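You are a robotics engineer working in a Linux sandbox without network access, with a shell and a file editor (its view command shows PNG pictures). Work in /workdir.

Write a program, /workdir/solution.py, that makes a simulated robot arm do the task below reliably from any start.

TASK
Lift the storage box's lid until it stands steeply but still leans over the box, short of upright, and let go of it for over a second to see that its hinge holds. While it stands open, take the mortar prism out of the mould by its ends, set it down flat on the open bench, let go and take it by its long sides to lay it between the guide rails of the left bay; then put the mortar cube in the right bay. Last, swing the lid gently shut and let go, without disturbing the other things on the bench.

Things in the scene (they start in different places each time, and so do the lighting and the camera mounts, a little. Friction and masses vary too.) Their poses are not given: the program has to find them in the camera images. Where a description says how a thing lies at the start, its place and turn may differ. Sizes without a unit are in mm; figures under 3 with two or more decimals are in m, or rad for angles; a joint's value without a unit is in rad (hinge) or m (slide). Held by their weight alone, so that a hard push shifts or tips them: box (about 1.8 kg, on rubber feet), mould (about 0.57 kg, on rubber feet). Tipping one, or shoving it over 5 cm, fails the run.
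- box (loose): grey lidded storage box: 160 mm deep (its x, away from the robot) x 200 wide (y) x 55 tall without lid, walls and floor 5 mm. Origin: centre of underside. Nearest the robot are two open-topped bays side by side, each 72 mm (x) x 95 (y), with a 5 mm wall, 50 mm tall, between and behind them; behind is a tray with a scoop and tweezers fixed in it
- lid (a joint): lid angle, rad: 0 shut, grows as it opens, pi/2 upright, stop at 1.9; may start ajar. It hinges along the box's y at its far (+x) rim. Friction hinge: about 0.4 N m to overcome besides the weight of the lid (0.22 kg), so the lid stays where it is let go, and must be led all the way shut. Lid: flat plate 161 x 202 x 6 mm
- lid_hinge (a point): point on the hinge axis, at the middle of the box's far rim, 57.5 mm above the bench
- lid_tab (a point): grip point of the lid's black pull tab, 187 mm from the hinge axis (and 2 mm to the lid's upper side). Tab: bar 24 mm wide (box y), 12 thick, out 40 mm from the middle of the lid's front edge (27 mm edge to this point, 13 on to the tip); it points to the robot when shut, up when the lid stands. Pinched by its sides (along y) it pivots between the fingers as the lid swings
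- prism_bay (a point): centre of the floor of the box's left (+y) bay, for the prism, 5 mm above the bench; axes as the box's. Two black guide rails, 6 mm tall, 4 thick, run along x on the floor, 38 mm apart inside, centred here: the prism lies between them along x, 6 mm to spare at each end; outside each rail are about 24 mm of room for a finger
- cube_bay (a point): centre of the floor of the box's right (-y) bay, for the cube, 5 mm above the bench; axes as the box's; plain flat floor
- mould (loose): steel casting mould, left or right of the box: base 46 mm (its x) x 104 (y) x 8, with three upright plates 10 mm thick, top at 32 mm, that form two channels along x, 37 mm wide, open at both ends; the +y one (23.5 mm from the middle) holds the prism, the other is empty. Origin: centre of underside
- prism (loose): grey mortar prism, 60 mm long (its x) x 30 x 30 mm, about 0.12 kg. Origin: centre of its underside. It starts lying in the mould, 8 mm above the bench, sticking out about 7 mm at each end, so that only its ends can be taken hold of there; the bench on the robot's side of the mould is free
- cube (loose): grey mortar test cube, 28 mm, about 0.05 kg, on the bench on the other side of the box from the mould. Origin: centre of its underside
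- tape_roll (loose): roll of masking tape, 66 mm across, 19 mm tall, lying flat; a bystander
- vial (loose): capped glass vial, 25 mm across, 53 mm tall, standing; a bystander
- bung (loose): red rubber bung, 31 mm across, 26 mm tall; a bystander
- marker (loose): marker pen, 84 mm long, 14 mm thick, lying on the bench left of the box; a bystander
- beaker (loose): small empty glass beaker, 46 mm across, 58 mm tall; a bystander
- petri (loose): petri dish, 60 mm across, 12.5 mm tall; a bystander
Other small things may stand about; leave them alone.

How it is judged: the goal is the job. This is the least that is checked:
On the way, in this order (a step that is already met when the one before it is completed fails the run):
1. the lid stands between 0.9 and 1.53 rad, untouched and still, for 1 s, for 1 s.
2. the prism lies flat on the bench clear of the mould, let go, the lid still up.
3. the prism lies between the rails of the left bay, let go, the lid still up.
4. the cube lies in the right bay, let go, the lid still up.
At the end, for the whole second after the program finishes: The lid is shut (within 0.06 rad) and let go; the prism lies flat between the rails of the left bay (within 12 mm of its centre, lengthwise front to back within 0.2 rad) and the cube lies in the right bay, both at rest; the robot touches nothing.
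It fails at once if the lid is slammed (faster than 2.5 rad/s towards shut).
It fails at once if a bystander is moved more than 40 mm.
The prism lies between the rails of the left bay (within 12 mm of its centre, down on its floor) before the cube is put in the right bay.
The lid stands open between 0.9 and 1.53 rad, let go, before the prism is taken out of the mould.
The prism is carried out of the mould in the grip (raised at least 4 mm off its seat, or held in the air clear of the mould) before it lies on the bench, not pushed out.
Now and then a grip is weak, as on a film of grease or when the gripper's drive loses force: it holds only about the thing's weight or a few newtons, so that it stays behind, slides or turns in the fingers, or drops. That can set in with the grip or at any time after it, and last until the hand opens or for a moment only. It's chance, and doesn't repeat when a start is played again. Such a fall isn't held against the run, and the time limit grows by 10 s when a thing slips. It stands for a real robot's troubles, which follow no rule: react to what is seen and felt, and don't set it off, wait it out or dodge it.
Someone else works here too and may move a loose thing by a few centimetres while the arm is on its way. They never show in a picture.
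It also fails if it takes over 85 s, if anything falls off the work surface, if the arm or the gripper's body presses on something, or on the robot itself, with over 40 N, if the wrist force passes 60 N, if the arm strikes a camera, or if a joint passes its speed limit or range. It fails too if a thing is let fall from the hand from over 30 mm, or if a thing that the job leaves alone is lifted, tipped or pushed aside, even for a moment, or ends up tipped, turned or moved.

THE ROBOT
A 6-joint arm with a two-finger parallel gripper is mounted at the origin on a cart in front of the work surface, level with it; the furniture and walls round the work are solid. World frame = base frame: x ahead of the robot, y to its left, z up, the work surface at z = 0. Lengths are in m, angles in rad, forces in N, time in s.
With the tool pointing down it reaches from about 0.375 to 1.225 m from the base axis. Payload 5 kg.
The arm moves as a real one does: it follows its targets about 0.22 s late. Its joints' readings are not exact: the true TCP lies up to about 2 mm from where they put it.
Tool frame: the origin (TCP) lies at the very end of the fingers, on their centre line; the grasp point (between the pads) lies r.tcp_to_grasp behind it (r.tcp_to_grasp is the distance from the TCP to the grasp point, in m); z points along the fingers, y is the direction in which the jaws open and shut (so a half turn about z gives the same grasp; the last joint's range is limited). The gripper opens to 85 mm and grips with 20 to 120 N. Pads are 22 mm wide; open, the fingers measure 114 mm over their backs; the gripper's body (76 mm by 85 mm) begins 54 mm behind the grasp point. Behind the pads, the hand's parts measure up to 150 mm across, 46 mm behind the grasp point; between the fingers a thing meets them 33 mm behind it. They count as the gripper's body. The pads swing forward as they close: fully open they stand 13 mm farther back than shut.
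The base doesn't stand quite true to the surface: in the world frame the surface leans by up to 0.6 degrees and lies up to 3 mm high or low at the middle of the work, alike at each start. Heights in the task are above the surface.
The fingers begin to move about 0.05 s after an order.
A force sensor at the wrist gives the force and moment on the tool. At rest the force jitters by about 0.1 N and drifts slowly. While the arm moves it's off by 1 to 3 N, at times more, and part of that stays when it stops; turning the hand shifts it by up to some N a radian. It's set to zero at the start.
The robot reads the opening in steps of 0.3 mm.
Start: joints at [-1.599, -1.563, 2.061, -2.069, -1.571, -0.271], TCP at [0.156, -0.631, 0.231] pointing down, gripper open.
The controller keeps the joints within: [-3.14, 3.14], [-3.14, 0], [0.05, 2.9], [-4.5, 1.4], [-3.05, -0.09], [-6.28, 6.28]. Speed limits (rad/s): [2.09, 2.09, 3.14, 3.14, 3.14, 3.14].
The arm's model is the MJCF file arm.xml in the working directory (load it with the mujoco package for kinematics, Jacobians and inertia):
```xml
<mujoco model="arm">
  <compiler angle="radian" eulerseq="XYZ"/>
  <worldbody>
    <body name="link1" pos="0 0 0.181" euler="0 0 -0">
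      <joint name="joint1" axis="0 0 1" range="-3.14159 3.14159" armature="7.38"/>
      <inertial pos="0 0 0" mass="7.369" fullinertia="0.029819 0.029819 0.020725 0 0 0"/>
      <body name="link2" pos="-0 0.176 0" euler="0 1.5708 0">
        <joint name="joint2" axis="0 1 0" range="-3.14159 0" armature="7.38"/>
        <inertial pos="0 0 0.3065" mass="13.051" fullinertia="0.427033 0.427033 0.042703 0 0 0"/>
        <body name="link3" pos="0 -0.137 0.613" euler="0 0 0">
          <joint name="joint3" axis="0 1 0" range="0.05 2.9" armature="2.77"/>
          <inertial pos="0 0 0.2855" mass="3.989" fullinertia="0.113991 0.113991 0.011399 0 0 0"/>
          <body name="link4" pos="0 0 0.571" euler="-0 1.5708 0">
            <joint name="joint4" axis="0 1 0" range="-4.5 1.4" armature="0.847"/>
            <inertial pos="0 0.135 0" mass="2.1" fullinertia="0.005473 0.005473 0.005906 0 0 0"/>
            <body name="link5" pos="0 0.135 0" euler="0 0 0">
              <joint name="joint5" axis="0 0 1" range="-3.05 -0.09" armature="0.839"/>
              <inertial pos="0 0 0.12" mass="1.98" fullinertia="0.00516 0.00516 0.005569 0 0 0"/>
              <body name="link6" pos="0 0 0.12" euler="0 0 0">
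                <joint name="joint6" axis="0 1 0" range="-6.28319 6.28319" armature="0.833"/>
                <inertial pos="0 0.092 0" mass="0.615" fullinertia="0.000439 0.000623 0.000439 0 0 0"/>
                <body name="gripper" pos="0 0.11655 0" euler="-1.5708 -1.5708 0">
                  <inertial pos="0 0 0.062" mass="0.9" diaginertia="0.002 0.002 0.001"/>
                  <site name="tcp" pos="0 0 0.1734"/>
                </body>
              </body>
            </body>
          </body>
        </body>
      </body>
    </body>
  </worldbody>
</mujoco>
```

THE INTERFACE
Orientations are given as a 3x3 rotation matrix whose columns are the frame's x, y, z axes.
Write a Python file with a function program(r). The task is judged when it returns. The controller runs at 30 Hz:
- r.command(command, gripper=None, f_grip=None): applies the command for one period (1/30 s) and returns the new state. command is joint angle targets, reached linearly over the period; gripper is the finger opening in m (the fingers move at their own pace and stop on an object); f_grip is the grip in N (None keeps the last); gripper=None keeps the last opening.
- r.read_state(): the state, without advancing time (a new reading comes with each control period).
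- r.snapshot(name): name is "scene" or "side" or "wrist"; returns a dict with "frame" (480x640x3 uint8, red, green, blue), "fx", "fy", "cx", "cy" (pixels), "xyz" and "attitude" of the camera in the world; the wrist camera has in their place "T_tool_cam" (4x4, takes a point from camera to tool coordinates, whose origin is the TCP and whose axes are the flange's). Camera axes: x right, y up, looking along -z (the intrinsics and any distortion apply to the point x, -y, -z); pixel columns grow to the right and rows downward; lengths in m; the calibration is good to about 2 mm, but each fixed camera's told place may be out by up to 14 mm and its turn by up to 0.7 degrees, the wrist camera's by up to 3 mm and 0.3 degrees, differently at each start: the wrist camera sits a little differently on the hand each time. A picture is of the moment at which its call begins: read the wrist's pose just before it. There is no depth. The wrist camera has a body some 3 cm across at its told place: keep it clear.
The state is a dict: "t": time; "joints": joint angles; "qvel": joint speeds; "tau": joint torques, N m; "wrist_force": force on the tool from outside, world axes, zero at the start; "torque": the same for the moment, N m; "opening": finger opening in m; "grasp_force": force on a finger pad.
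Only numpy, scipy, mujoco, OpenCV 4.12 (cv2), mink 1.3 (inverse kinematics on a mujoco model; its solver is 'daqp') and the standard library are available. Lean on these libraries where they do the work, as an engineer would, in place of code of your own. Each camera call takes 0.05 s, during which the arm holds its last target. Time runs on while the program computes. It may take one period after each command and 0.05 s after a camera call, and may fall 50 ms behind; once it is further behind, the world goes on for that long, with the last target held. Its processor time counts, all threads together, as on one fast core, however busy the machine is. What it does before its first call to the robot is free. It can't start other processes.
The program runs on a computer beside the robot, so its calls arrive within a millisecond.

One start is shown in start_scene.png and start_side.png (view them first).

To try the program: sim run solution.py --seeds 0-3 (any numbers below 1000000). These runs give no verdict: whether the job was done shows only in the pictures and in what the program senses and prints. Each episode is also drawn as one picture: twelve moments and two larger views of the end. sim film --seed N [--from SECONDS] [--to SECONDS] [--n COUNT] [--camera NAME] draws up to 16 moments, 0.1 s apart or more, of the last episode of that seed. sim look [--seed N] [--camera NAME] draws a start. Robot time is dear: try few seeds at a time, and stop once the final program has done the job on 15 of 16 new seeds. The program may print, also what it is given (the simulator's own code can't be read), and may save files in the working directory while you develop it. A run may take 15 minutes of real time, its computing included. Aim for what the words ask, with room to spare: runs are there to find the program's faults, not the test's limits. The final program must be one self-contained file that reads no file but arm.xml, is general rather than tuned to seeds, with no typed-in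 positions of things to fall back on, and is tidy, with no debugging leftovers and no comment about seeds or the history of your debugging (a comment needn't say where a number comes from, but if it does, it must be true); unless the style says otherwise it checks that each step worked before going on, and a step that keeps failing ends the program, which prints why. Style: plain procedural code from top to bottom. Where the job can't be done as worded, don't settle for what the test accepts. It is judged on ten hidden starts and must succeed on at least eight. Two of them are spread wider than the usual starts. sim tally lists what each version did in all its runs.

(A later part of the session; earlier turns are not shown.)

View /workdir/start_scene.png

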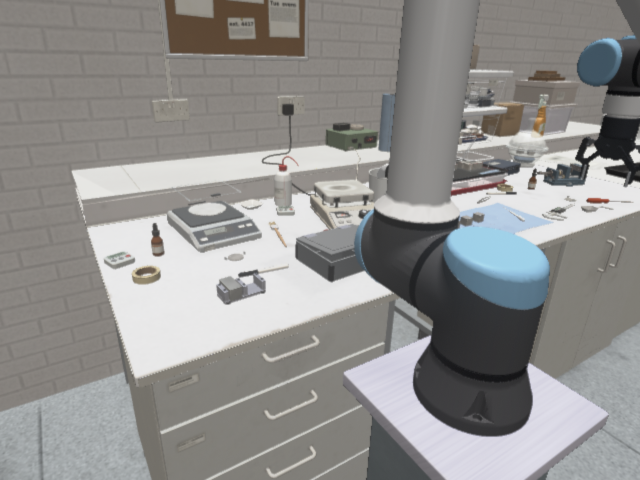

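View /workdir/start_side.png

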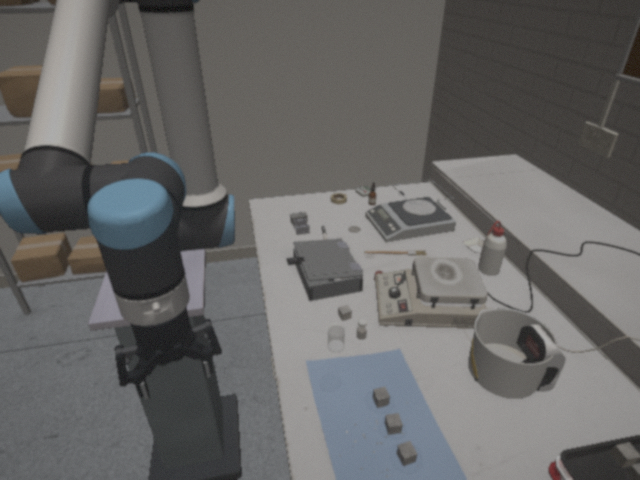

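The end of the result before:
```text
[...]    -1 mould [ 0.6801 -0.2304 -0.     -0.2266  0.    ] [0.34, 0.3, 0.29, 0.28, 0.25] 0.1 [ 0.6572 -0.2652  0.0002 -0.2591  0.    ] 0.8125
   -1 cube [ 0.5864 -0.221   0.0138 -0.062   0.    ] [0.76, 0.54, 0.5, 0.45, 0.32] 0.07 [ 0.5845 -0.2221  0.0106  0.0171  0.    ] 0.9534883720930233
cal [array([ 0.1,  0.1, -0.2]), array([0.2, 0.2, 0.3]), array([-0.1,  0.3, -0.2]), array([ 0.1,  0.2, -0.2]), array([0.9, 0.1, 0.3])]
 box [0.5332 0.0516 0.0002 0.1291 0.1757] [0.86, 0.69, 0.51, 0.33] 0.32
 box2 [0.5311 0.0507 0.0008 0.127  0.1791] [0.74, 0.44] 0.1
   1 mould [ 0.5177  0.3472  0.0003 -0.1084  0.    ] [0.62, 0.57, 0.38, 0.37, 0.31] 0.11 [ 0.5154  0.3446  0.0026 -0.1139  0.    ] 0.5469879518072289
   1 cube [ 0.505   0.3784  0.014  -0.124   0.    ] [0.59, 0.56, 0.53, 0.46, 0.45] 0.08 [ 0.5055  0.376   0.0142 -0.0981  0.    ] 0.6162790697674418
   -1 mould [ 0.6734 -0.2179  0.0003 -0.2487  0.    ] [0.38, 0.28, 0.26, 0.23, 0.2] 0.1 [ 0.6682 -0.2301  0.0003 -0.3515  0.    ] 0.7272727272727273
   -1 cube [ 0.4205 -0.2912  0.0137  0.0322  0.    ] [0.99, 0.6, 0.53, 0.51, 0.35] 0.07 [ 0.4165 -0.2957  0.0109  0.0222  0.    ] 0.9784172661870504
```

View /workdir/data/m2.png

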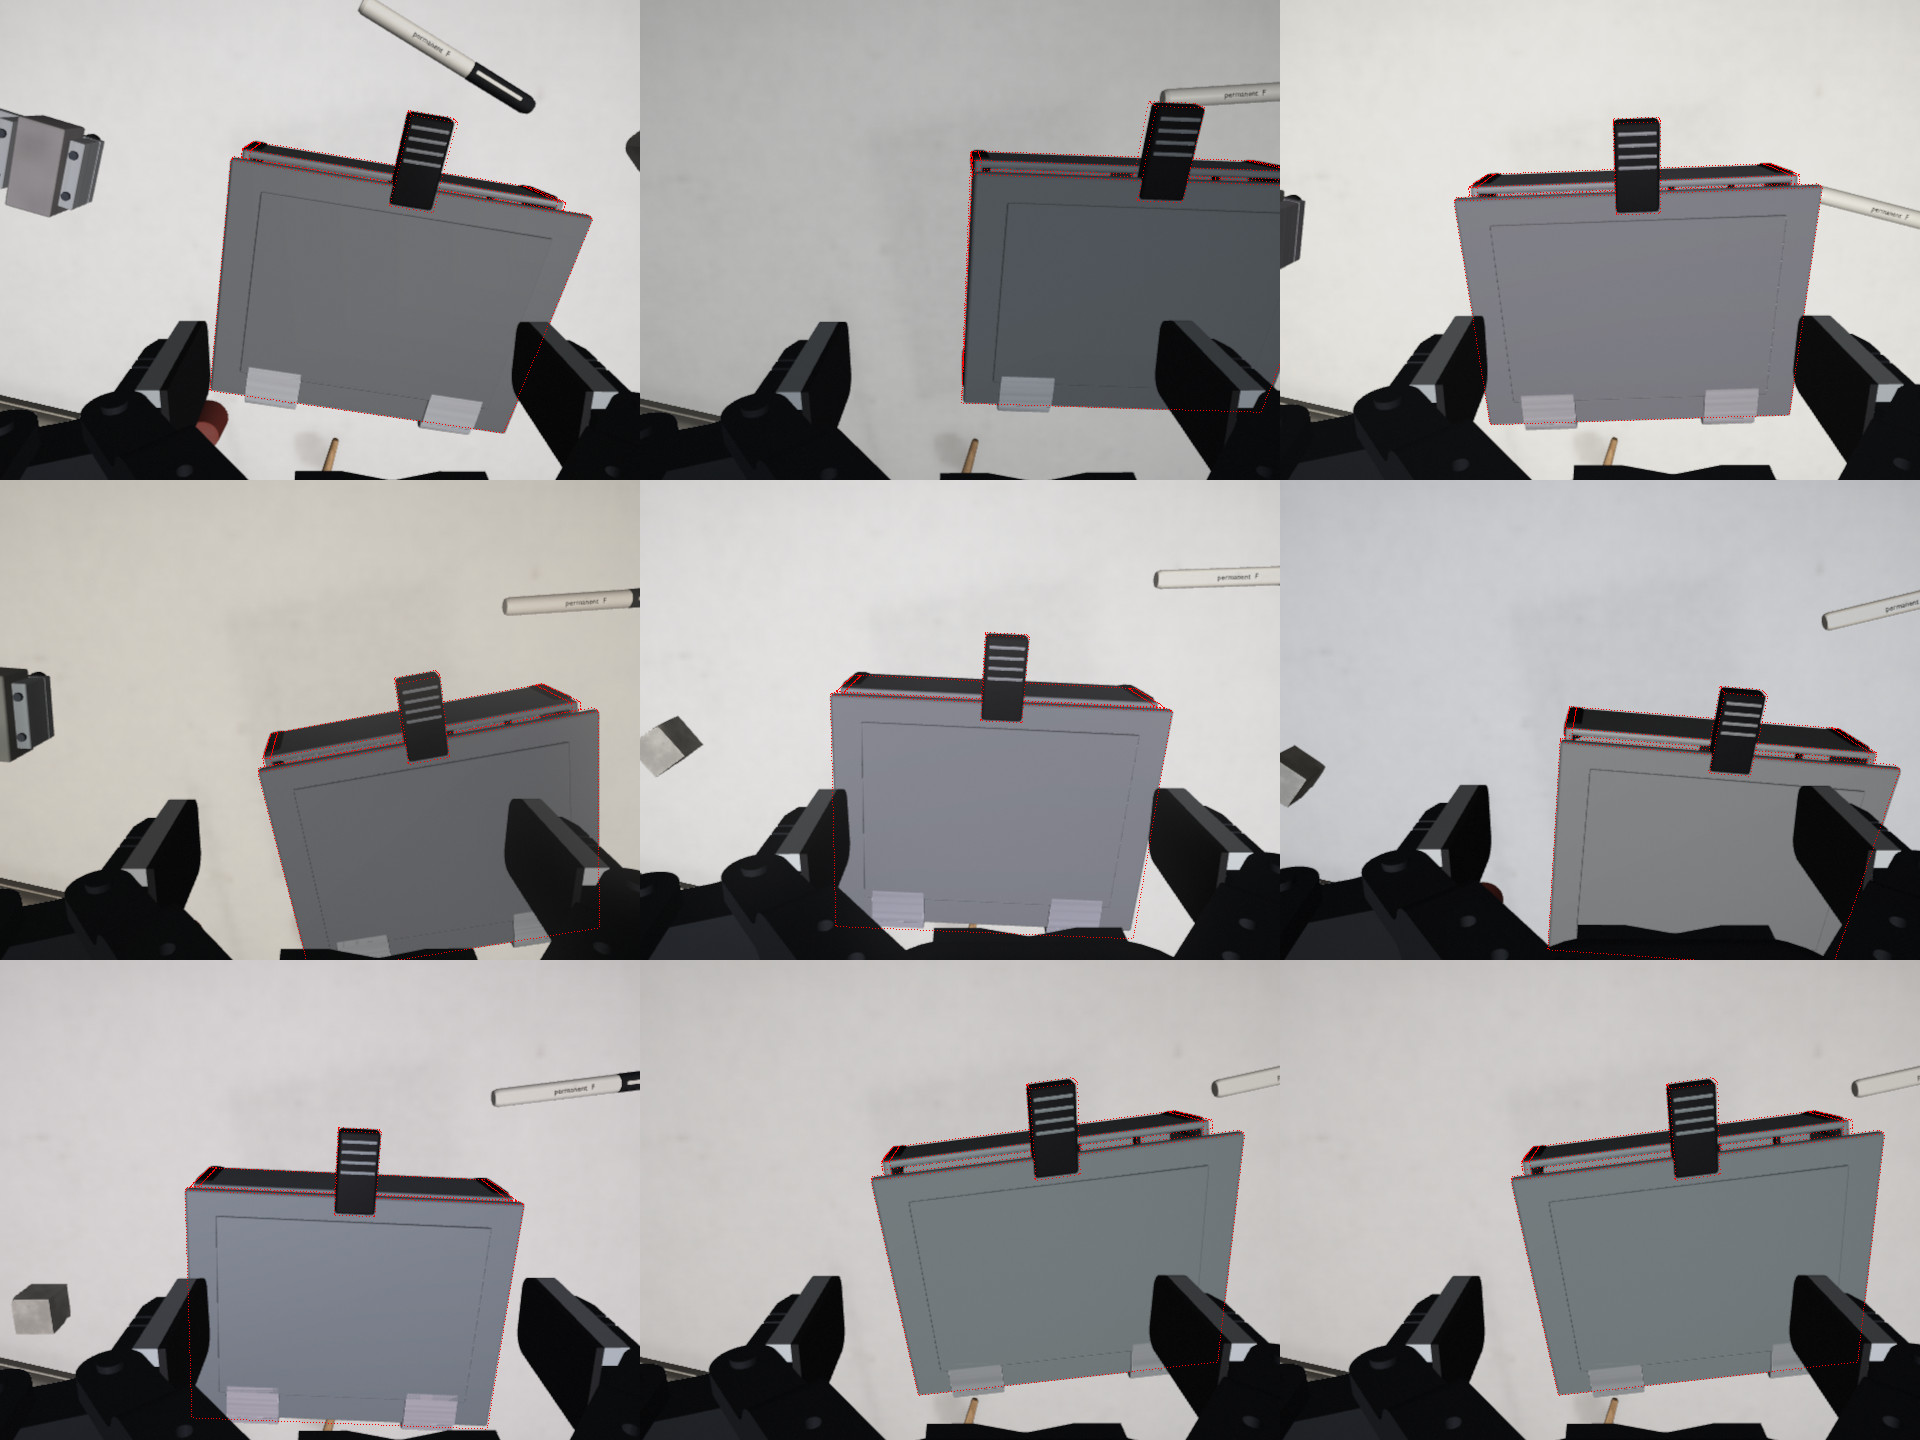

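```bash
cd /workdir; python - <<'E'
s=open('dev/a_vision.py').read()
def rep(a,b):
    global s
    assert a in s,a
    s=s.replace(a,b)
rep('''A pose is (x, y, z, yaw, extra), where extra is the lid angle for the box and the
pitch for anything else. A hand pose is (x, y, z, yaw) of the TCP with the tool
pointing down; at yaw 0 the jaws move along y and the camera is on the robot's side.''','''A pose is (x, y, z, yaw, pitch, roll); the box's holds the lid angle in place of a pitch.
A hand pose is (x, y, z, yaw) of the TCP with the tool pointing down; at yaw 0 the jaws
move along y and the camera is on the robot's side.''')
rep("from scipy.ndimage import gaussian_filter1d\n","")
rep(s[s.index("def frame("):s.index("def level_frame")],'''def frame(xyz, yaw=0.0, pitch=0.0, roll=0.0):
    (c, cp, cr), (s, sp, sr) = np.cos([yaw, pitch, roll]), np.sin([yaw, pitch, roll])
    return np.array([[c * cp, c * sp * sr - s * cr, c * sp * cr + s * sr, xyz[0]],
                     [s * cp, s * sp * sr + c * cr, s * sp * cr - c * sr, xyz[1]],
                     [-sp, cp * sr, cp * cr, xyz[2]],
                     [0.0, 0.0, 0.0, 1.0]])


''')
rep("frame(prism[:3], prism[3], prism[4])","frame(prism[:3], *prism[3:])")
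rep("frame(cube[:3], cube[3], cube[4])","frame(cube[:3], *cube[3:])")
rep("mould[3], 0.0]","mould[3], 0.0, 0.0]")
rep("np.r_[grid[best], 0, 0]","np.r_[grid[best], 0, 0, 0]")
rep("""    poses = []
""","""    poses, apart = [], [0.008, 0.008, 0.008, 0.25, 0.1, 0.1]
""")
rep("> [0.008, 0.008, 0.008, 0.25, 0.1])","> apart)")
rep("""def varied(pose, turns, extras=(0.0,)):
    return [pose + np.array([0, 0, 0, turn, extra]) for turn in turns for extra in extras]""","""def varied(pose, turns, pitches=(0.0,), rises=(0.0,)):
    return [pose + np.array([0, 0, rise, turn, pitch, 0]) for rise, turn, pitch in product(rises, turns, pitches)]""")
rep("""        keep = unhidden(view, points, blocks + list(hiding)) & (view""","""        facing = unhidden(view, points, blocks + list(hiding))
        keep = facing & (view""")
rep("float(np.mean(np.abs(offset - J @ change) < tolerance))","np.sum(np.abs(offset - J @ change) < tolerance) / max(keep.sum(), 0.5 * facing.sum())")
rep("""        return finger_model(frame(shift), opening)[:2]
""","""        gap, tip = 500 * opening, -1000 * tip_setback(opening)
        return [block(frame(shift), (-11, 11), sorted((side * (gap + a), side * (gap + b))), (tip - 37.5, tip))
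                for side in (-1, 1) for a, b in PAD_LAYERS]
""")
rep("DIRECTIONS = 8\n","DIRECTIONS = 8\nPAD_LAYERS = ((0.0, 1.5), (1.5, 7.0))      # rubber and its backing, mm from the pad's face\n")
open('dev/a_vision.py','w').write(s)
E
cat > dev/t2.py <<'E'
from t1 import *
import a_vision as A
D=[pickle.load(open(f,'rb'))[0] for f in sorted(glob.glob('data/s*.pkl'))]
for a,b,c in [(0,1.5,7),(0,1.5,6.5),(0,2,7),(-.3,1.3,6.5),(-.3,1.5,6.8),(0,1.2,7.5)]:
    A.PAD_LAYERS=((a,b),(b,c))
    X=np.array([[(true_camera_mount(s,s['opening'])-s['T_tool_cam'])[:3,3]*1000 for s in d] for d in D])
    print(a,b,c,X[:,1:4].std(1).mean(0),X[:,1:4].mean((0,1)),(X[:,4]-X[:,1:4].mean(1)).mean(0),np.abs(X[:,0]-X[:,1:4].mean(1)).mean(0))
    if (a,b,c)==(0,1.5,7):print(X.reshape(8,-1).round(1))
E
OMP_NUM_THREADS=1 python dev/t2.py
```

```text
0 1.5 7 [0.007  0.0048 0.0544] [-0.1544 -0.6707 -0.4284] [-0.0899  0.0103 -0.1099] [0.0106 0.0093 0.2433]
[[ 1.9 -1.  -1.3  1.9 -0.9 -1.3  1.9 -0.9 -1.3  1.9 -0.9 -1.2  1.8 -1.  -1. ]
 [ 1.2 -1.7 -0.2  1.2 -1.7 -0.2  1.2 -1.7 -0.2  1.2 -1.7 -0.2  1.1 -1.6  0.1]
 [-0.6 -0.8  0.2 -0.6 -0.8  0.2 -0.6 -0.8  0.2 -0.6 -0.8  0.3 -0.7 -0.8  0.5]
 [ 0.7  1.4 -0.5  0.7  1.4 -0.5  0.7  1.4 -0.5  0.7  1.4 -0.5  0.6  1.4 -0.2]
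 [-1.1 -0.7 -2.6 -1.1 -0.7 -1.  -1.1 -0.7 -0.7 -1.1 -0.7 -0.8 -1.3 -0.6 -3. ]
 [-2.4 -1.3 -1.8 -2.4 -1.3 -1.6 -2.5 -1.3 -2.1 -2.4 -1.3 -1.7 -2.5 -1.4 -1.9]
 [-0.4 -1.6  1.1 -0.4 -1.6  1.1 -0.4 -1.6  1.1 -0.4 -1.6  1.2 -0.4 -1.5  1.4]
 [-0.4  0.2 -0.3 -0.5  0.2 -0.3 -0.4  0.2 -0.3 -0.4  0.2 -0.3 -0.5  0.3 -0. ]]
0 1.5 6.5 [0.0042 0.0033 0.1437] [-0.2297 -0.6604 -0.5181] [-0.1197  0.0205  0.0493] [0.0119 0.0069 0.2267]
0 2 7 [0.0093 0.0092 0.2042] [ 0.3197 -0.7782 -0.7574] [ 0.2466 -0.037  -0.9382] [0.022  0.0172 0.3076]
-0.3 1.3 6.5 [0.006  0.0064 0.1498] [-0.449  -0.6171 -0.0603] [-0.2503  0.0428  0.4176] [0.0084 0.0074 0.0593]
-0.3 1.5 6.8 [0.0051 0.0084 0.1198] [-0.2039 -0.6685 -0.1099] [-0.0814  0.0213 -0.0788] [0.021  0.018  0.1991]
0 1.2 7.5 [0.065  0.0465 0.2331] [-0.4435 -0.6559 -0.0334] [-0.3972  0.1118  0.458 ] [0.0942 0.0671 0.2286]
```

```bash
cd /workdir; cat > dev/b_motion.py <<'E'

def bench_room(view, ignored):
    """A function giving, for points on the bench, the distance to anything seen standing there."""
    find_edges(view)
    slope = np.hypot(cv2.Sobel(view.log, cv2.CV_32F, 1, 0), cv2.Sobel(view.log, cv2.CV_32F, 0, 1)).mean(axis=2) / 8
    busy = cv2.dilate(((view.edges > 0) & (slope > 1.5 * EDGE_STEP)).astype(np.uint8), np.ones((3, 3), np.uint8))
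    for T, half in ignored:
        outline = project(view, out_of(T, CORNERS * (half + 0.004)))
        cv2.fillConvexPoly(busy, cv2.convexHull(outline.round().astype(np.int32)), 0)
    _, labels, stats, _ = cv2.connectedComponentsWithStats(busy)
    busy[stats[labels, cv2.CC_STAT_AREA] < 60] = 0      # specks and stains
    _, labels, stats, _ = cv2.connectedComponentsWithStats(view.free * (1 - busy), connectivity=4)
    bench = (labels == 1 + stats[1:, cv2.CC_STAT_AREA].argmax()).astype(np.uint8)
    cell, cells, corner = 0.002, 450, view.eye[:2] - 0.45
    to_pixels = view.P @ np.array([[cell, 0, corner[0]], [0, cell, corner[1]], [0, 0, 0], [0, 0, 1]])
    plan = cv2.warpPerspective(bench, to_pixels, (cells, cells), flags=cv2.INTER_NEAREST | cv2.WARP_INVERSE_MAP)
    distance = cv2.distanceTransform(plan, cv2.DIST_L2, 5) * cell

    def room(points):
        index = np.clip(np.round((points[..., :2] - corner) / cell).astype(int), 0, cells - 1)
        return distance[index[..., 1], index[..., 0]]

    return room


# ---------------------------------------------------------------- motion

PERIOD = 1 / 30
SERVO_LEAD = 0.10          # the targets are led by this many seconds to offset the arm's lag
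NEAREST_REACH = 0.38
FULL_OPENING = 0.085
VIEW_HEIGHT = 0.30         # also clears the tab of the standing lid
CARRY_HEIGHT = 0.070       # of a carried thing's underside, which must clear the box's rim


def connect(r):
    arm = mink.Configuration(mujoco.MjModel.from_xml_path("arm.xml"))
    bot = SimpleNamespace(r=r, arm=arm, task=mink.FrameTask("tcp", "site", 1.0, 1.0), state=r.read_state(),
                          opening=FULL_OPENING, squeeze=20.0, held_width=None, forces=[])
    bot.q = np.array(bot.state["joints"])
    bot.hand = measured_hand(bot)
    bot.mount = true_camera_mount(r.snapshot("wrist"), bot.state["opening"])
    return bot


def measured_tool(bot):
    bot.arm.update(bot.state["joints"])
    return bot.arm.get_transform_frame_to_world("tcp", "site").as_matrix()


def measured_hand(bot):
    T = measured_tool(bot)
    return np.r_[T[:3, 3], np.arctan2(-T[0, 1], T[1, 1])]


def tick(bot, hand):
    """Command a hand pose for one control period."""
    bot.task.set_target(mink.SE3.from_matrix(tool_frame(hand)))
    bot.arm.update(bot.q)
    for _ in range(2):
        bot.arm.integrate_inplace(mink.solve_ik(bot.arm, [bot.task], 1.0, "daqp", damping=1e-8), 1.0)
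    q = bot.arm.q.copy()
    bot.state = bot.r.command(q + (q - bot.q) * SERVO_LEAD / PERIOD, gripper=bot.opening, f_grip=bot.squeeze)
    bot.q, bot.hand = q, np.array(hand, float)
    bot.forces = bot.forces[-5:] + [bot.state["wrist_force"]]


def pause(bot, seconds):
    for _ in range(round(seconds / PERIOD)):
        tick(bot, bot.hand)


def settle(bot):
    for _ in range(20):
        tick(bot, bot.hand)
        if np.abs(bot.state["qvel"]).max() < 0.008:
            break


def felt(bot, periods=2):
    return np.mean(bot.forces[-periods:], axis=0)


def lost_hold(bot):
    return bot.held_width is not None and bot.state["opening"] < bot.held_width - 0.005


def trajectory(start, waypoints, pace=1.0):
    """Hand poses, one a period: minimum-jerk legs that overlap a little to round the corners."""
    legs, clock, last = [], 0.0, 0.0
    for a, b in zip([start] + waypoints, waypoints):
        length = np.linalg.norm(b[:3] - a[:3])
        swing = wrap(np.arctan2(b[1], b[0]) - np.arctan2(a[1], a[0]))
        twist = abs(swing - (b[3] - a[3]))
        time = max(length / 0.36, np.sqrt(length / 0.33), abs(swing) / 0.65, twist / 1.15, np.sqrt(twist / 1.6), 0.2) / pace
        clock -= 0.3 * min(time, last)
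        legs.append((clock, time, b - a))
        clock, last = clock + time, time
    times = np.arange(PERIOD, clock + PERIOD, PERIOD)
    path = np.tile(start, (len(times), 1))
    for begin, time, change in legs:
        u = np.clip((times - begin) / time, 0, 1)[:, None]
        path += change * u ** 3 * (10 - 15 * u + 6 * u * u)
    return path


def move(bot, *waypoints, pace=1.0, force_limit=np.inf):
    """Go through the waypoints; returns False if a push from below or a lost hold cut it short."""
    rest = felt(bot, 5) if bot.forces else np.zeros(3)
    for hand in trajectory(bot.hand, list(waypoints), pace):
        stride = hand - bot.hand
        tick(bot, hand)
        if felt(bot)[2] - rest[2] > force_limit:
            back_off(bot)
            return False
        if lost_hold(bot):
            for share in (0.8, 0.6, 0.4, 0.2):
                tick(bot, bot.hand + share * stride)
            return False
    settle(bot)
    return not lost_hold(bot)


def back_off(bot):
    """Take the target back up to where the hand has got to, which relieves a contact."""
    tick(bot, at_height(bot.hand, measured_hand(bot)[2] + 0.0003))
    pause(bot, 0.2)


def touch_down(bot, lowest):
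    """Creep down until something bears the load; returns whether it did above the given height."""
    rest = felt(bot, 3)
    while bot.hand[2] > lowest and not lost_hold(bot):
        tick(bot, bot.hand - [0, 0, 0.014 * PERIOD, 0])
        if felt(bot)[2] - rest[2] > 4.0:
            back_off(bot)
            return True
    return False


def at_height(hand, z):
    return np.array([hand[0], hand[1], z, hand[3]])


def within_reach(hand):
    return np.r_[hand[:2] * max(1.0, NEAREST_REACH / np.hypot(*hand[:2])), hand[2:]]


def hand_points(opening):
    """Points on the fingers, the gripper's body, the camera and the wrist, in the tool frame."""
    T = np.eye(4)
    bulk = [block(T, (-38, 38), (-43, 43), (-170, -72)), block(T, (50, 84), (-27, 7), (-160, -124)),
            block(T, (-42, 42), (-42, 42), (-300, -170))]
    return np.vstack([edge_points(finger_model(T, opening), 0.008)[0], edge_points(bulk, 0.014)[0]])


def clearance(hands, points, blocks):
    """Least distance from the blocks to the hand's points, over the given hand poses."""
    cloud = np.vstack([out_of(tool_frame(hand), points) for hand in hands])
    return min(np.linalg.norm(np.maximum(np.abs(into(T, cloud)) - half, 0), axis=1).min() for T, half in blocks)


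def travel(bot, box, goal, height, pace=1.0):
    """Go to a hand pose by way of the given height, round the front of the lid if it is in the way."""
    start, end = (at_height(hand, max(hand[2], height)) for hand in (bot.hand, goal))
    T, lid, points = level_frame(box), box_model(box)[:2], hand_points(bot.opening)

    def in_front(hand, yaw):
        x, y, z = into(T, hand[:3])
        return within_reach(np.r_[out_of(T, [min(x, -0.06), y, z]), yaw])

    routes = []
    for detour in ([], [in_front(start, end[3])], [in_front(end, start[3])],
                   [in_front(start, start[3]), in_front(end, end[3])]):
        gap = clearance(trajectory(start, detour + [end])[::3], points, lid)
        routes.append((gap - 0.002 * len(detour), detour))
        if gap > 0.022:
            break
    route = [start] + max(routes, key=lambda item: item[0])[1] + [end, goal]
    route = [b for a, b in zip([bot.hand] + route, route) if np.abs(b - a).max() > 1e-6]
    return move(bot, *route, pace=pace)


def open_hand(bot, opening):
    bot.opening, bot.held_width = min(opening, FULL_OPENING), None
    for _ in range(30):
        if abs(bot.state["opening"] - bot.opening) < 0.0015:
            break
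        tick(bot, bot.hand)


def close_hand(bot, width, squeeze):
    """Close the fingers; returns whether they stopped on something of that width."""
    bot.opening, bot.squeeze = 0.0, squeeze
    readings = []
    while len(readings) < 8 or (np.ptp(readings[-5:]) > 0.0004 and len(readings) < 45):
        tick(bot, bot.hand)
        readings.append(bot.state["opening"])
    bot.held_width = width
    return abs(readings[-1] - width) < 0.004


def look(bot):
    bot.state = bot.r.read_state()
    return make_view(bot.r.snapshot("wrist"), measured_tool(bot), bot.mount, bot.state["opening"])

E
cat > dev/c_task.py <<'E'

# ---------------------------------------------------------------- finding things

GOOD_BOX, GOOD_MOULD, GOOD_BRICK = 0.40, 0.42, 0.55     # least share of edges seen for a match
TRIES = 4


def survey(bot):
    """Find the box, the mould and the cube in one picture from high over the bench."""
    move(bot, np.array([0.45, 0.0, 0.60, 0.0]))
    view = look(bot)
    ahead = np.array([view.eye[0] + 0.18, view.eye[1], 0, 0, 0, 0])
    box, quality = locate(view, box_model, varied(ahead, np.arange(-0.8, 0.81, 0.1), (0.0, 0.2, 0.45)),
                          (0.18, 0.27), 0.009, [0.02, 0.02, 0.003, 0.2, 0.2, 0])[0]
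    if quality < GOOD_BOX:
        raise RuntimeError("the box is not to be seen")
    mould, quality = max((find_mould(view, beside(box, side), 0.17, 0.9, 0.004) for side in (1, -1)), key=lambda fit: fit[1])
    if quality < GOOD_MOULD:
        raise RuntimeError("the mould is not to be seen")
    return box, mould


def beside(box, side):
    """The middle of the stretch of bench to search on the left (1) or right (-1) of the box."""
    return np.array([box[0] - 0.04, box[1] + side * 0.28, box[2], 0, 0, 0])


def find_mould(view, guess, reach, turn, step):
    return locate(view, filled_mould_model, varied(guess, np.arange(-turn, turn + 0.01, 25 * step)),
                  (reach, reach), step, [0.02, 0.02, 0.002, 0.2, 0, 0])[0]


def view_box(bot, box):
    """Look at the box from above; returns its pose with the lid angle, and the view."""
    spot = within_reach(np.r_[out_of(level_frame(box), [0, 0, VIEW_HEIGHT]), box[3]])
    travel(bot, box, spot, min(VIEW_HEIGHT, tab_grip(box)[2] + 0.07))
    view = look(bot)
    for reach, turns, tilts in ((0.012, [0.0], [0.0, -0.08]), (0.05, np.arange(-0.2, 0.21, 0.05), np.arange(-0.5, 0.31, 0.1))):
        guesses = [guess for guess in varied(box, turns, tilts) if guess[4] > -0.1]
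        found, quality = locate(view, box_model, guesses, (reach, reach), 0.004, [0.02, 0.02, 0.003, 0.2, 0.2, 0], count=3)[0]
        if quality > GOOD_BOX + 0.2:
            break
    if quality < GOOD_BOX:
        raise RuntimeError("lost sight of the box")
    return found, view


def recheck_box(view, box, hiding=()):
    """The box's place in a close view, in case it has been moved; None if it is not recognised."""
    found, quality = locate(view, box_model, varied(box, np.arange(-0.2, 0.21, 0.04)), (0.045, 0.045), 0.003,
                            [0.02, 0.02, 0, 0.2, 0, 0], hiding, count=2)[0]
    return found if quality > GOOD_BOX else None


def shifted(a, b, distance=0.006):
    return np.hypot(*(a - b)[:2]) > distance or abs(a[3] - b[3]) > 0.12


def view_from_above(bot, box, place):
    bot.opening, bot.held_width = FULL_OPENING, None
    travel(bot, box, within_reach(np.array([place[0] - 0.04, place[1], VIEW_HEIGHT, 0.0])), VIEW_HEIGHT)
    return look(bot)


def plain_top(view, brick, pose):
    """Whether no edges cross the top face of a brick at that pose."""
    (T, half), = brick.model(pose)
    face = np.zeros_like(view.free)
    outline = project(view, out_of(T, CORNERS[1::2] * half * [0.75, 0.7, 1]))
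    cv2.fillConvexPoly(face, cv2.convexHull(outline.round().astype(np.int32)), 1)
    shades = view.log[(face & view.free) > 0]
    return len(shades) > 30 and shades.mean(axis=1).std() < 0.12 and np.ptp(shades.mean(axis=0)) < 0.3


def find_brick(view, brick, place, reach, others, rises=(0.0,)):
    """Search round a place for the prism or the cube, turned any way; None if it is not there."""
    guess = np.r_[place[:2], place[2] + brick.size[2] / 2, 0, 0, 0]
    turns = np.arange(-brick.symmetry / 2, brick.symmetry / 2, 0.12)
    tilt = 0.3 if len(rises) > 1 else 0.0
    fits = locate(view, brick.model, varied(guess, turns, rises=rises), (reach, reach), 0.0025,
                  [0.02, 0.02, 0.002 + tilt / 30, 0.2, tilt, tilt], count=10)
    fits = [refine(view, brick.model, pose, [0.02, 0.02, 0.002, 0.2, tilt, tilt], others, (3, 2))
            for pose, _ in fits if plain_top(view, brick, pose)]
    pose, quality = max(fits, key=lambda fit: fit[1], default=(None, 0.0))
    return pose if quality > GOOD_BRICK else None


def recheck_brick(view, brick, pose, others, reach=0.045):
    """A brick's pose near where it should be; None if it is not there."""
    fits = locate(view, brick.model, varied(pose, np.arange(-0.4, 0.41, 0.08)), (reach, reach), 0.0015,
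                  [0.02, 0.02, 0.001, 0.2, 0, 0], others)
    return next((pose for pose, quality in fits if quality > GOOD_BRICK and plain_top(view, brick, pose)), None)


# ---------------------------------------------------------------- the lid

TAB_WIDTH = 0.024
TAB_DEPTH = 0.013          # from the tab's grip point down to the finger tips
LID_OPEN = 1.40


def tab_grip(box):
    return np.r_[out_of(lid_frame(box), [-TAB_RADIUS, 0, 0.002]) - [0, 0, TAB_DEPTH], box[3]]


def swing_lid(bot, box, angle):
    """Pinch the tab, lead the lid to the angle and let go; returns the box as it should now be."""
    bot.opening = 0.055
    travel(bot, box, tab_grip(box) + [0, 0, 0.045, 0], tab_grip(box)[2] + 0.045)
    found = recheck_box(look(bot), box)
    if found is None or shifted(found, box):
        return box if found is None else found
    box = found
    if move(bot, tab_grip(box), pace=0.6, force_limit=8.0) and close_hand(bot, TAB_WIDTH, 20.0):
        rest, start, give = felt(bot, 4), box[4], np.zeros(3)
        count = round((0.7 + 1.7 * abs(angle - start)) / PERIOD)
        for u in np.arange(1, count + 1) / count:
            box[4] = start + (max(angle, 0.04) - start) * u * u * (3 - 2 * u)
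            # Yield along the lid and along its hinge, so as not to drag the box.
            axes = lid_frame(box)[:3, :3]
            load = (felt(bot) - rest) @ axes * [1, 1, 0]
            give = np.clip(give + 2e-5 * np.clip(load - np.clip(load, -2.5, 2.5), -12, 12), -0.007, 0.007)
            tick(bot, tab_grip(box) + np.r_[axes @ give, 0])
            if lost_hold(bot) or np.linalg.norm(felt(bot) - rest) > 30:
                break
        settle(bot)
        if angle == 0 and box[4] < 0.05:
            touch_down(bot, bot.hand[2] - 0.025)
            box[4] = 0.0
    open_hand(bot, 0.050)
    return box


def open_lid(bot, box):
    box, _ = view_box(bot, box)
    for _ in range(TRIES):
        box, _ = view_box(bot, swing_lid(bot, box, LID_OPEN))
        if abs(box[4] - LID_OPEN) < 0.08:
            pause(bot, 1.1)
            later, _ = view_box(bot, box)
            if abs(later[4] - box[4]) < 0.03:
                return later
            box = later
    raise RuntimeError("the lid would not stand open")


def shut_lid(bot, box):
    for _ in range(TRIES):
        box, _ = view_box(bot, swing_lid(bot, box, 0.0))
        if box[4] < 0.035:
            return
    raise RuntimeError("the lid would not shut")


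# ---------------------------------------------------------------- the prism and the cube

PRISM = SimpleNamespace(name="prism", model=prism_model, size=PRISM_SIZE, symmetry=np.pi, bay=PRISM_BAY,
                        play=np.array([0.009, 0.0055]))
CUBE = SimpleNamespace(name="cube", model=cube_model, size=CUBE_SIZE, symmetry=np.pi / 2, bay=CUBE_BAY,
                       play=np.array([0.025, 0.036]))
GRIP_HEIGHT = 0.011        # of the finger tips above a brick's underside: clears the rails
SQUEEZE = 30.0
YAW_RANGE = 2.5


def choose_grip(pose, yaw, symmetry, width, liked_yaw, obstacles, room=None):
    """The hand pose and opening, among those that fit a brick, that leave the most space."""
    options = []
    for spare in (0.026, 0.016, 0.008):
        opening = min(width + spare, FULL_OPENING)
        points = hand_points(opening)
        fingers = edge_points(finger_model(np.eye(4), opening)[:4], 0.008)[0]
        for turn in yaw + symmetry * np.arange(-4, 5):
            if abs(turn) < YAW_RANGE:
                hand = np.r_[pose[:2], pose[2] - 0.0145 + GRIP_HEIGHT - tip_setback(width), turn]
                space = min(0.02, clearance([hand + [0, 0, dz, 0] for dz in (0, 0.015, 0.03, 0.06)], points, obstacles))
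                if room is not None:
                    space = min(space, 0.001 + 0.7 * room(out_of(tool_frame(hand), fingers)).min())
                merit = min(space, spare / 2) + 0.5 * space - 0.002 * abs(turn - liked_yaw)
                options.append((merit, hand, opening))
    return max(options, key=lambda option: option[0])[1:]


def above(grip):
    return grip + [0, 0, 0.065, 0]


def take(bot, grip, opening, width):
    """Go down round a brick and close on it; lets go again if that fails."""
    open_hand(bot, opening)
    if move(bot, grip + [0, 0, 0.04, 0], grip, pace=0.6, force_limit=8.0) and close_hand(bot, width, SQUEEZE):
        return True
    open_hand(bot, opening)
    return False


def free_spot(room, near, yaw, box):
    """A pose on the open bench, close to a place, with space to grip the prism either way."""
    offsets = np.array(list(product(np.arange(-0.14, 0.141, 0.007), repeat=2)))
    spots = np.c_[near[:2] + offsets, np.full(len(offsets), near[2])]
    spots = spots[(np.hypot(*spots.T[:2]) > NEAREST_REACH + 0.01) & (room(spots) > 0.03)]
    local = into(level_frame(box), spots)
    spots = spots[(np.abs(local[:, 1]) > 0.19) | (local[:, 0] < -0.06)]
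    if not len(spots):
        raise RuntimeError("there is no free bench to set the prism down on")
    footprint = edge_points([block(np.eye(4), (-53, 53), (-11, 11), (0, 0)), block(np.eye(4), (-38, 38), (-23, 23), (0, 0)),
                             block(np.eye(4), (-11, 11), (-43, 43), (0, 0))], 0.011)[0]
    options = []
    for turn in np.arange(-4, 5) * np.pi / 8:
        space = room(spots[:, None] + out_of(frame([0, 0, 0], yaw + turn), footprint)).min(axis=1)
        merit = np.minimum(space, 0.024) - 0.08 * np.linalg.norm(spots - near[:3], axis=1) - 0.003 * abs(turn)
        options.append((merit.max(), spots[merit.argmax()], turn))
    return max(options, key=lambda option: option[0])[1:]


def set_down(bot, hand, opening, slow_zone):
    """Lower what is held towards a hand pose until it rests, and let go; False if it is stopped short."""
    if not move(bot, at_height(hand, bot.hand[2]), hand + [0, 0, slow_zone, 0], pace=0.5, force_limit=7.0) and not lost_hold(bot):
        if bot.hand[2] > hand[2] + 0.022:
            return False
    touch_down(bot, hand[2] - 0.010)
    open_hand(bot, opening)
    return True


def find_fallen(bot, box, mould, brick):
    """Look for a brick that is not where it should be, round where the hand is."""
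    place = np.r_[bot.hand[:2], box[2]]
    for offset in ([0, 0, 0], [0.06, 0.07, 0], [0.06, -0.07, 0]):
        view = view_from_above(bot, box, place + offset)
        pose = find_brick(view, brick, place, 0.13, box_model(box) + mould_model(mould), (0.003, 0.03, 0.055))
        if pose is not None:
            return pose, bench_room(view, brick.model(pose))
    raise RuntimeError(f"the {brick.name} is not to be found")


def unmould_prism(bot, box, mould):
    """Carry the prism by its ends from the mould to the bench; returns the poses of both."""
    for attempt in range(TRIES):
        view = view_from_above(bot, box, mould - [0.03, 0, 0, 0, 0, 0])
        found, quality = find_mould(view, mould, 0.05, 0.3, 0.003)
        mould = found if quality > GOOD_MOULD else mould
        if attempt and recheck_brick(view, PRISM, seated_prism(mould), mould_model(mould), 0.015) is None:
            return find_fallen(bot, box, mould, PRISM)[0], mould
        room = bench_room(view, [])
        outward = -np.sign(mould[1] - box[1]) * np.pi / 2
        prism = seated_prism(mould)
        for _ in range(TRIES):
            grip, opening = choose_grip(prism, prism[3] + np.pi / 2, np.pi, PRISM_SIZE[0], 0.2 * outward, box_model(box))
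            travel(bot, box, above(grip), above(grip)[2])
            view = look(bot)
            mould, quality = find_mould(view, mould, 0.045, 0.3, 0.002)
            seen = recheck_brick(view, PRISM, seated_prism(mould), mould_model(mould), 0.009)
            expected, prism = prism, seated_prism(mould) if seen is None else seen
            if not shifted(prism, expected, 0.008):
                break
        if quality < GOOD_MOULD:
            continue
        grip = np.r_[prism[:2], grip[2], grip[3] + prism[3] - expected[3]]
        spot, turn = free_spot(with_mould(room, mould), out_of(level_frame(mould), [-0.10, PRISM_SEAT[1], 0]), prism[3], box)
        if abs(grip[3] + turn) > YAW_RANGE:
            turn -= np.sign(turn) * np.pi
        release = np.r_[spot[:2], grip[2] - PRISM_SEAT[2], grip[3] + turn]
        lifted = grip[2] + 0.036
        if (take(bot, grip, opening, PRISM_SIZE[0]) and travel(bot, box, at_height(release, lifted), lifted, pace=0.7)
                and set_down(bot, release, PRISM_SIZE[0] + 0.016, 0.005)):
            return np.r_[spot[:2], prism[2] - PRISM_SEAT[2], prism[3] + turn, 0, 0], mould
        open_hand(bot, FULL_OPENING)
    raise RuntimeError("the prism could not be carried out of the mould")


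def with_mould(room, mould):
    """Add the mould, where it was last seen, to a map of the room on the bench."""
    T, half = mould_model(mould)[-1]
    return lambda points: np.minimum(room(points), np.linalg.norm(np.maximum(np.abs(into(T, points)) - half, 0), axis=-1))


def pick_up(bot, box, mould, brick, pose, room):
    """Take a brick by its (long) sides; returns its centre in the hand's level frame, or None."""
    others = box_model(box) + mould_model(mould)
    for _ in range(TRIES):
        grip, bot.opening = choose_grip(pose, pose[3], brick.symmetry, brick.size[1], box[3], others, room)
        travel(bot, box, above(grip), above(grip)[2])
        expected, pose = pose, recheck_brick(look(bot), brick, pose, others)
        if pose is None:
            return None
        if not shifted(pose, expected, 0.008):
            grip = np.r_[pose[:2], grip[2], grip[3] + pose[3] - expected[3]]
            return into(level_frame(grip), pose[:3]) if take(bot, grip, bot.opening, brick.size[1]) else None
    return None


def lay_in_bay(bot, box, brick, held):
    """Carry the held brick to its bay and set it down; returns the box as last seen."""
    def over_bay(height):
        return np.r_[out_of(level_frame(box), np.r_[brick.bay[:2], height + brick.size[2] / 2] - held), box[3]]

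    for _ in range(TRIES):
        if not travel(bot, box, over_bay(CARRY_HEIGHT), over_bay(CARRY_HEIGHT)[2], pace=0.8):
            break
        view, hand = look(bot), measured_hand(bot)
        guess = np.r_[out_of(level_frame(hand), held), hand[3], 0, 0]
        pose, quality = refine(view, brick.model, guess, [0.005, 0.005, 0.003, 0, 0.2, 0], radii=(16, 10, 6, 3))
        if quality > GOOD_BRICK:
            held = np.r_[into(level_frame(hand), pose[:3])[0], 0, held[2]]
        mask_out(view, brick.model(pose))
        found = recheck_box(view, box)
        if found is None:
            continue
        moved, box = shifted(found, box), found
        if not moved and set_down(bot, over_bay(brick.bay[2]), brick.size[1] + 0.008, 0.011):
            break
    else:
        raise RuntimeError(f"the {brick.name} could not be lowered into its bay")
    open_hand(bot, brick.size[1] + 0.008)
    return box


def lies_in_bay(box, brick, pose):
    offset = into(level_frame(box), pose[:3]) - brick.bay - [0, 0, brick.size[2] / 2]
    square = brick is CUBE or (abs(wrap(pose[3] - box[3], np.pi)) < 0.16 and np.abs(pose[4:]).max() < 0.12)
    return square and (np.abs(offset[:2]) < brick.play).all() and offset[2] < 0.012


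def stow(bot, box, mould, brick, pose, room=None):
    """Put a brick in its bay and see that it lies there; returns the box as last seen."""
    for _ in range(TRIES):
        held = pick_up(bot, box, mould, brick, pose, room)
        pose = None
        if held is not None:
            box = lay_in_bay(bot, box, brick, held)
            if np.hypot(*(into(level_frame(box), bot.hand[:3]) - brick.bay)[:2]) < 0.02:
                box, view = view_box(bot, box)
                centre = out_of(level_frame(box), brick.bay + [0, 0, brick.size[2] / 2])
                pose, room = recheck_brick(view, brick, np.r_[centre, box[3], 0, 0], box_model(box), 0.03), None
        if pose is None:
            pose, room = find_fallen(bot, box, mould, brick)
        if lies_in_bay(box, brick, pose):
            return box
    raise RuntimeError(f"the {brick.name} could not be laid in its bay")


def find_cube(bot, box, mould):
    middle = beside(box, -np.sign(mould[1] - box[1]))
    for offset in ([0, 0, 0], [0.09, 0, 0], [-0.07, 0, 0]):
        view = view_from_above(bot, box, middle[:3] + offset)
        cube = find_brick(view, CUBE, middle[:3] + offset, 0.17, box_model(box))
        if cube is not None:
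            return cube, bench_room(view, cube_model(cube))
    raise RuntimeError("the cube is not to be seen")


def program(r):
    bot = connect(r)
    try:
        box, mould = survey(bot)
        box = open_lid(bot, box)
        prism, mould = unmould_prism(bot, box, mould)
        box = stow(bot, box, mould, PRISM, prism)
        cube, room = find_cube(bot, box, mould)
        box = stow(bot, box, mould, CUBE, cube, room)
        shut_lid(bot, box)
        print("Done: the prism and the cube are in their bays and the lid is shut.")
    except RuntimeError as reason:
        print("Stopped:", reason)
E
cat > dev/z_log.py <<'E'

import pickle, os, hashlib, traceback
np.set_printoptions(precision=4,suppress=True,linewidth=200)
L=dict(ticks=[],shots=[],fits=[],txt=[]);B=[None]
def fmt(x):
    if isinstance(x,np.ndarray): return str(x) if x.size<8 else '.'
    if isinstance(x,(bool,np.bool_,type(None))): return str(x)
    if isinstance(x,(float,int)): return '%.3f'%x
    if isinstance(x,tuple): return ' '.join(map(fmt,x))
    if isinstance(x,list): return fmt(x[0])+' | '+' '.join('%.2f'%f[1] for f in x[1:])
    return '.'
def hook(n):
    f=globals()[n]
    def g(*a,**k):
        o=f(*a,**k)
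        if n=='connect':B[0]=o
        b=B[0]
        if n=='tick': s=b.state;L['ticks'].append(np.r_[s['t'],b.hand,measured_hand(b),s['wrist_force'],s['opening'],s['grasp_force'],s['torque']])
        elif n=='make_view': L['shots'].append((a,b.state['t'] if b else 0))
        elif n=='refine':
            if k.get('radii',(0,))[0]>8 : L['fits'].append((len(L['shots'])-1,a[1](o[0])));L['txt'].append('%.1f   inhand %s'%(b.state['t'],fmt((o[0]-a[2],o[1]))))
        else:
            if n=='locate': L['fits'].append((len(L['shots'])-1,a[1](o[0][0])))
            L['txt'].append('%.1f %s %s'%(b.state['t'],'  #%d '%(len(L['shots'])-1)+a[1].__name__ if n=='locate' else n,fmt(o))+(' hand %s op %.4f gf %.1f'%(b.hand,b.state['opening'],b.state['grasp_force']) if n in('close_hand','touch_down','back_off') else ''))
        return o
    globals()[n]=g
for n in 'connect tick make_view refine locate close_hand touch_down back_off swing_lid open_lid unmould_prism stow find_fallen find_brick free_spot choose_grip lies_in_bay shut_lid'.split(): hook(n)
_p=program
def program(r):
    try:_p(r)
    except Exception: print(traceback.format_exc())
    finally:
        n=hashlib.md5(B[0].mount.round(4).tobytes()).hexdigest()[:4]
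        T=np.array(L['ticks']);print('log',n,'grips',sum('close_hand' in t for t in L['txt']),'fallen',sum('find_fallen' in t for t in L['txt']))
        open(f'data/r_{n}.txt','w').write('\n'.join(L['txt'])+'\n');pickle.dump(L,open(f'data/r_{n}.pkl','wb'))
E
cat > dev/mk.sh <<'E'
cd /workdir; cat dev/a_vision.py dev/b_motion.py dev/c_task.py > solution.py; cat solution.py dev/z_log.py > dev/run.py
E
cat > dev/show.py <<'E'
import sys,pickle;sys.path.insert(0,'.')
from solution import *
L=pickle.load(open(f'data/r_{sys.argv[1]}.pkl','rb'));I=[]
sel=list(map(int,sys.argv[2:])) or range(1,len(L['shots']))
for i in sel:
    a,t=L['shots'][i];v=make_view(*a);im=(255*(a[0]['frame']/255)**.7).astype('u1')
    for j,bl in L['fits']:
        if j==i:
            p,d=edge_points(bl,.002);p=p[unhidden(v,p,bl)]
            for u in project(v,p): cv2.circle(im,tuple((u+.5).astype(int)),0,(255,0,0) if len(bl)>1 else (0,255,0),-1)
    cv2.putText(im,f'#{i} {t:.1f}',(5,20),0,.7,(0,0,255),2);I.append(im)
n=min(len(I),4 if len(I)>9 else 3)
while len(I)%n:I.append(im*0)
cv2.imwrite('data/m.png',np.vstack([np.hstack(I[i:i+n]) for i in range(0,len(I),n)])[...,::-1])
E
sh dev/mk.sh; sim run dev/run.py --seeds 0; cat data/r_*.txt
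```

```text
seed 0: ran (44.79 s, 2.41 s of it while the program computed)
  peaks (forces smoothed over 0.04 s; joint_speed as a share of its limit): {'wrist_N': 33.66, 'joint_speed': 0.69}
  printed:
    Stopped: the cube could not be lowered into its bay
    log 2b42 grips 4 fallen 1
seed 0 drawn, picture: /workdir/pics/film_10_0.png
1 run
0.0 connect .
3.0   #1 box_model [ 0.5231  0.0923  0.0001 -0.0319  0.191   0.    ] 0.794 | 0.78 0.64 0.31
3.0   #1 filled_mould_model [ 0.5     0.3603  0.0002 -0.2734  0.      0.    ] 0.631 | 0.54 0.36 0.31
3.0   #1 filled_mould_model [ 0.3114 -0.1935  0.0001  0.1724  0.      0.    ] 0.286 | 0.24 0.23 0.20
4.8   #2 box_model [ 0.5224  0.0931 -0.0001 -0.0377  0.1896  0.    ] 0.806 | 0.55 0.47
6.0   #3 box_model [ 0.5211  0.0938 -0.0001 -0.0389  0.1896  0.    ] 0.544 | 0.31
7.4 close_hand True hand [ 0.4179  0.0978  0.0816 -0.0389] op 0.0234 gf 25.9
10.5 swing_lid [ 0.5211  0.0938 -0.0001 -0.0389  1.4     0.    ]
11.4   #4 box_model [ 0.5224  0.0928 -0.0004 -0.0372  1.4045  0.    ] 0.765 | 0.48 0.40
13.0   #5 box_model [ 0.5225  0.0928 -0.0005 -0.0371  1.406   0.    ] 0.783 | 0.47 0.41
13.0 open_lid [ 0.5225  0.0928 -0.0005 -0.0371  1.406   0.    ]
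14.4   #6 filled_mould_model [ 0.4997  0.3616  0.0004 -0.2793  0.      0.    ] 0.623 | 0.42 0.42 0.39
14.4 choose_grip [ 0.5062  0.3842  0.015  -1.8501] 0.085
16.4   #7 filled_mould_model [ 0.4994  0.3614 -0.0007 -0.2825  0.      0.    ] 0.791 | 0.45 0.34 0.23
16.4   #7 prism_model [ 0.5051  0.3865  0.0216 -0.2898  0.      0.    ] 0.976 | 0.40 0.33 0.31
16.4 free_spot [ 0.4029  0.4119 -0.0007] 0.000
18.0 close_hand True hand [ 0.5051  0.3865  0.015  -1.8606] op 0.0595 gf 31.7
21.3 back_off None hand [ 0.4029  0.4119  0.006  -1.8606] op 0.0595 gf 32.6
21.3 touch_down True hand [ 0.4029  0.4119  0.006  -1.8606] op 0.0595 gf 32.6
21.5 unmould_prism [ 0.4029  0.4119  0.0136 -0.2898  0.      0.    ] [ 0.4994  0.3614 -0.0007 -0.2825  0.      0.    ]
21.5 choose_grip [ 0.4029  0.4119  0.0097 -0.2898] 0.056
23.4   #8 prism_model [ 0.4228  0.3841  0.0138 -0.2862  0.      0.    ] 0.265 | 0.26 0.22 0.17
25.0   #9 prism_model [ 0.3544  0.4339  0.0102 -1.3721  0.0101  0.0184] 0.990 | 0.76 0.73 0.62 0.60 0.59 0.52 0.48 0.47 0.47
25.0 find_brick [ 0.3544  0.4339  0.0101 -1.3723  0.0103  0.0183]
25.0 find_fallen [ 0.3544  0.4339  0.0101 -1.3723  0.0103  0.0183] .
25.0 lies_in_bay False
25.0 choose_grip [ 0.3544  0.4339  0.0062 -1.3723] 0.056
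27.1   #10 prism_model [ 0.3535  0.4332  0.0105 -1.3703  0.0103  0.0183] 0.995 | 0.55 0.49 0.40
28.7 close_hand True hand [ 0.3535  0.4332  0.0062 -1.3703] op 0.0293 gf 30.6
31.4   inhand [ 0.0006  0.     -0.0006  0.     -0.0075  0.    ] 0.928
31.4   #11 box_model [ 0.5215  0.0938 -0.0005 -0.0387  1.406   0.    ] 0.413 | 0.28
34.1 back_off None hand [ 0.4839  0.1453  0.0123 -0.0387] op 0.0293 gf 30.2
34.1 touch_down True hand [ 0.4839  0.1453  0.0123 -0.0387] op 0.0293 gf 30.2
35.8   #12 box_model [ 0.5225  0.0929 -0.0004 -0.038   1.4068  0.    ] 0.790 | 0.47 0.42
35.8   #12 prism_model [ 0.4846  0.1443  0.0193 -0.0354  0.      0.    ] 0.873 | 0.80 0.79 0.50
35.8 lies_in_bay True
35.8 stow [ 0.5225  0.0929 -0.0004 -0.038   1.4068  0.    ]
37.3   #13 cube_model [ 0.4655 -0.2843  0.0132  0.8393  0.      0.    ] 0.979 | 0.97 0.45 0.42 0.39 0.35 0.34 0.32 0.32 0.28
37.3 find_brick [ 0.4656 -0.2843  0.0129 -0.7294  0.      0.    ]
37.3 choose_grip [ 0.4656 -0.2843  0.0092 -0.7294] 0.054
38.7   #14 cube_model [ 0.4638 -0.2837  0.0124 -0.7287  0.      0.    ] 0.789 | 0.72 0.40
40.2 close_hand True hand [ 0.4638 -0.2837  0.0092 -0.7287] op 0.0275 gf 30.1
42.1   inhand [ 0.0001 -0.0001 -0.0014  0.     -0.0231  0.    ] 0.840
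42.1   #15 box_model [ 0.5215  0.0934 -0.0004 -0.0461  1.4068  0.    ] 0.338 | 0.16
42.5   inhand [-0.     -0.0001 -0.0014  0.     -0.0231  0.    ] 0.840
42.5   #16 box_model [ 0.5216  0.0933 -0.0004 -0.0458  1.4068  0.    ] 0.323 | 0.24
43.0   inhand [ 0.     -0.0001 -0.0014  0.     -0.0233  0.    ] 0.840
43.0   #17 box_model [ 0.5216  0.0933 -0.0004 -0.0458  1.4068  0.    ] 0.334 | 0.24
43.4   inhand [-0.     -0.0001 -0.0014  0.     -0.0231  0.    ] 0.840
43.4   #18 box_model [ 0.5216  0.0933 -0.0004 -0.0457  1.4068  0.    ] 0.338 | 0.26
```

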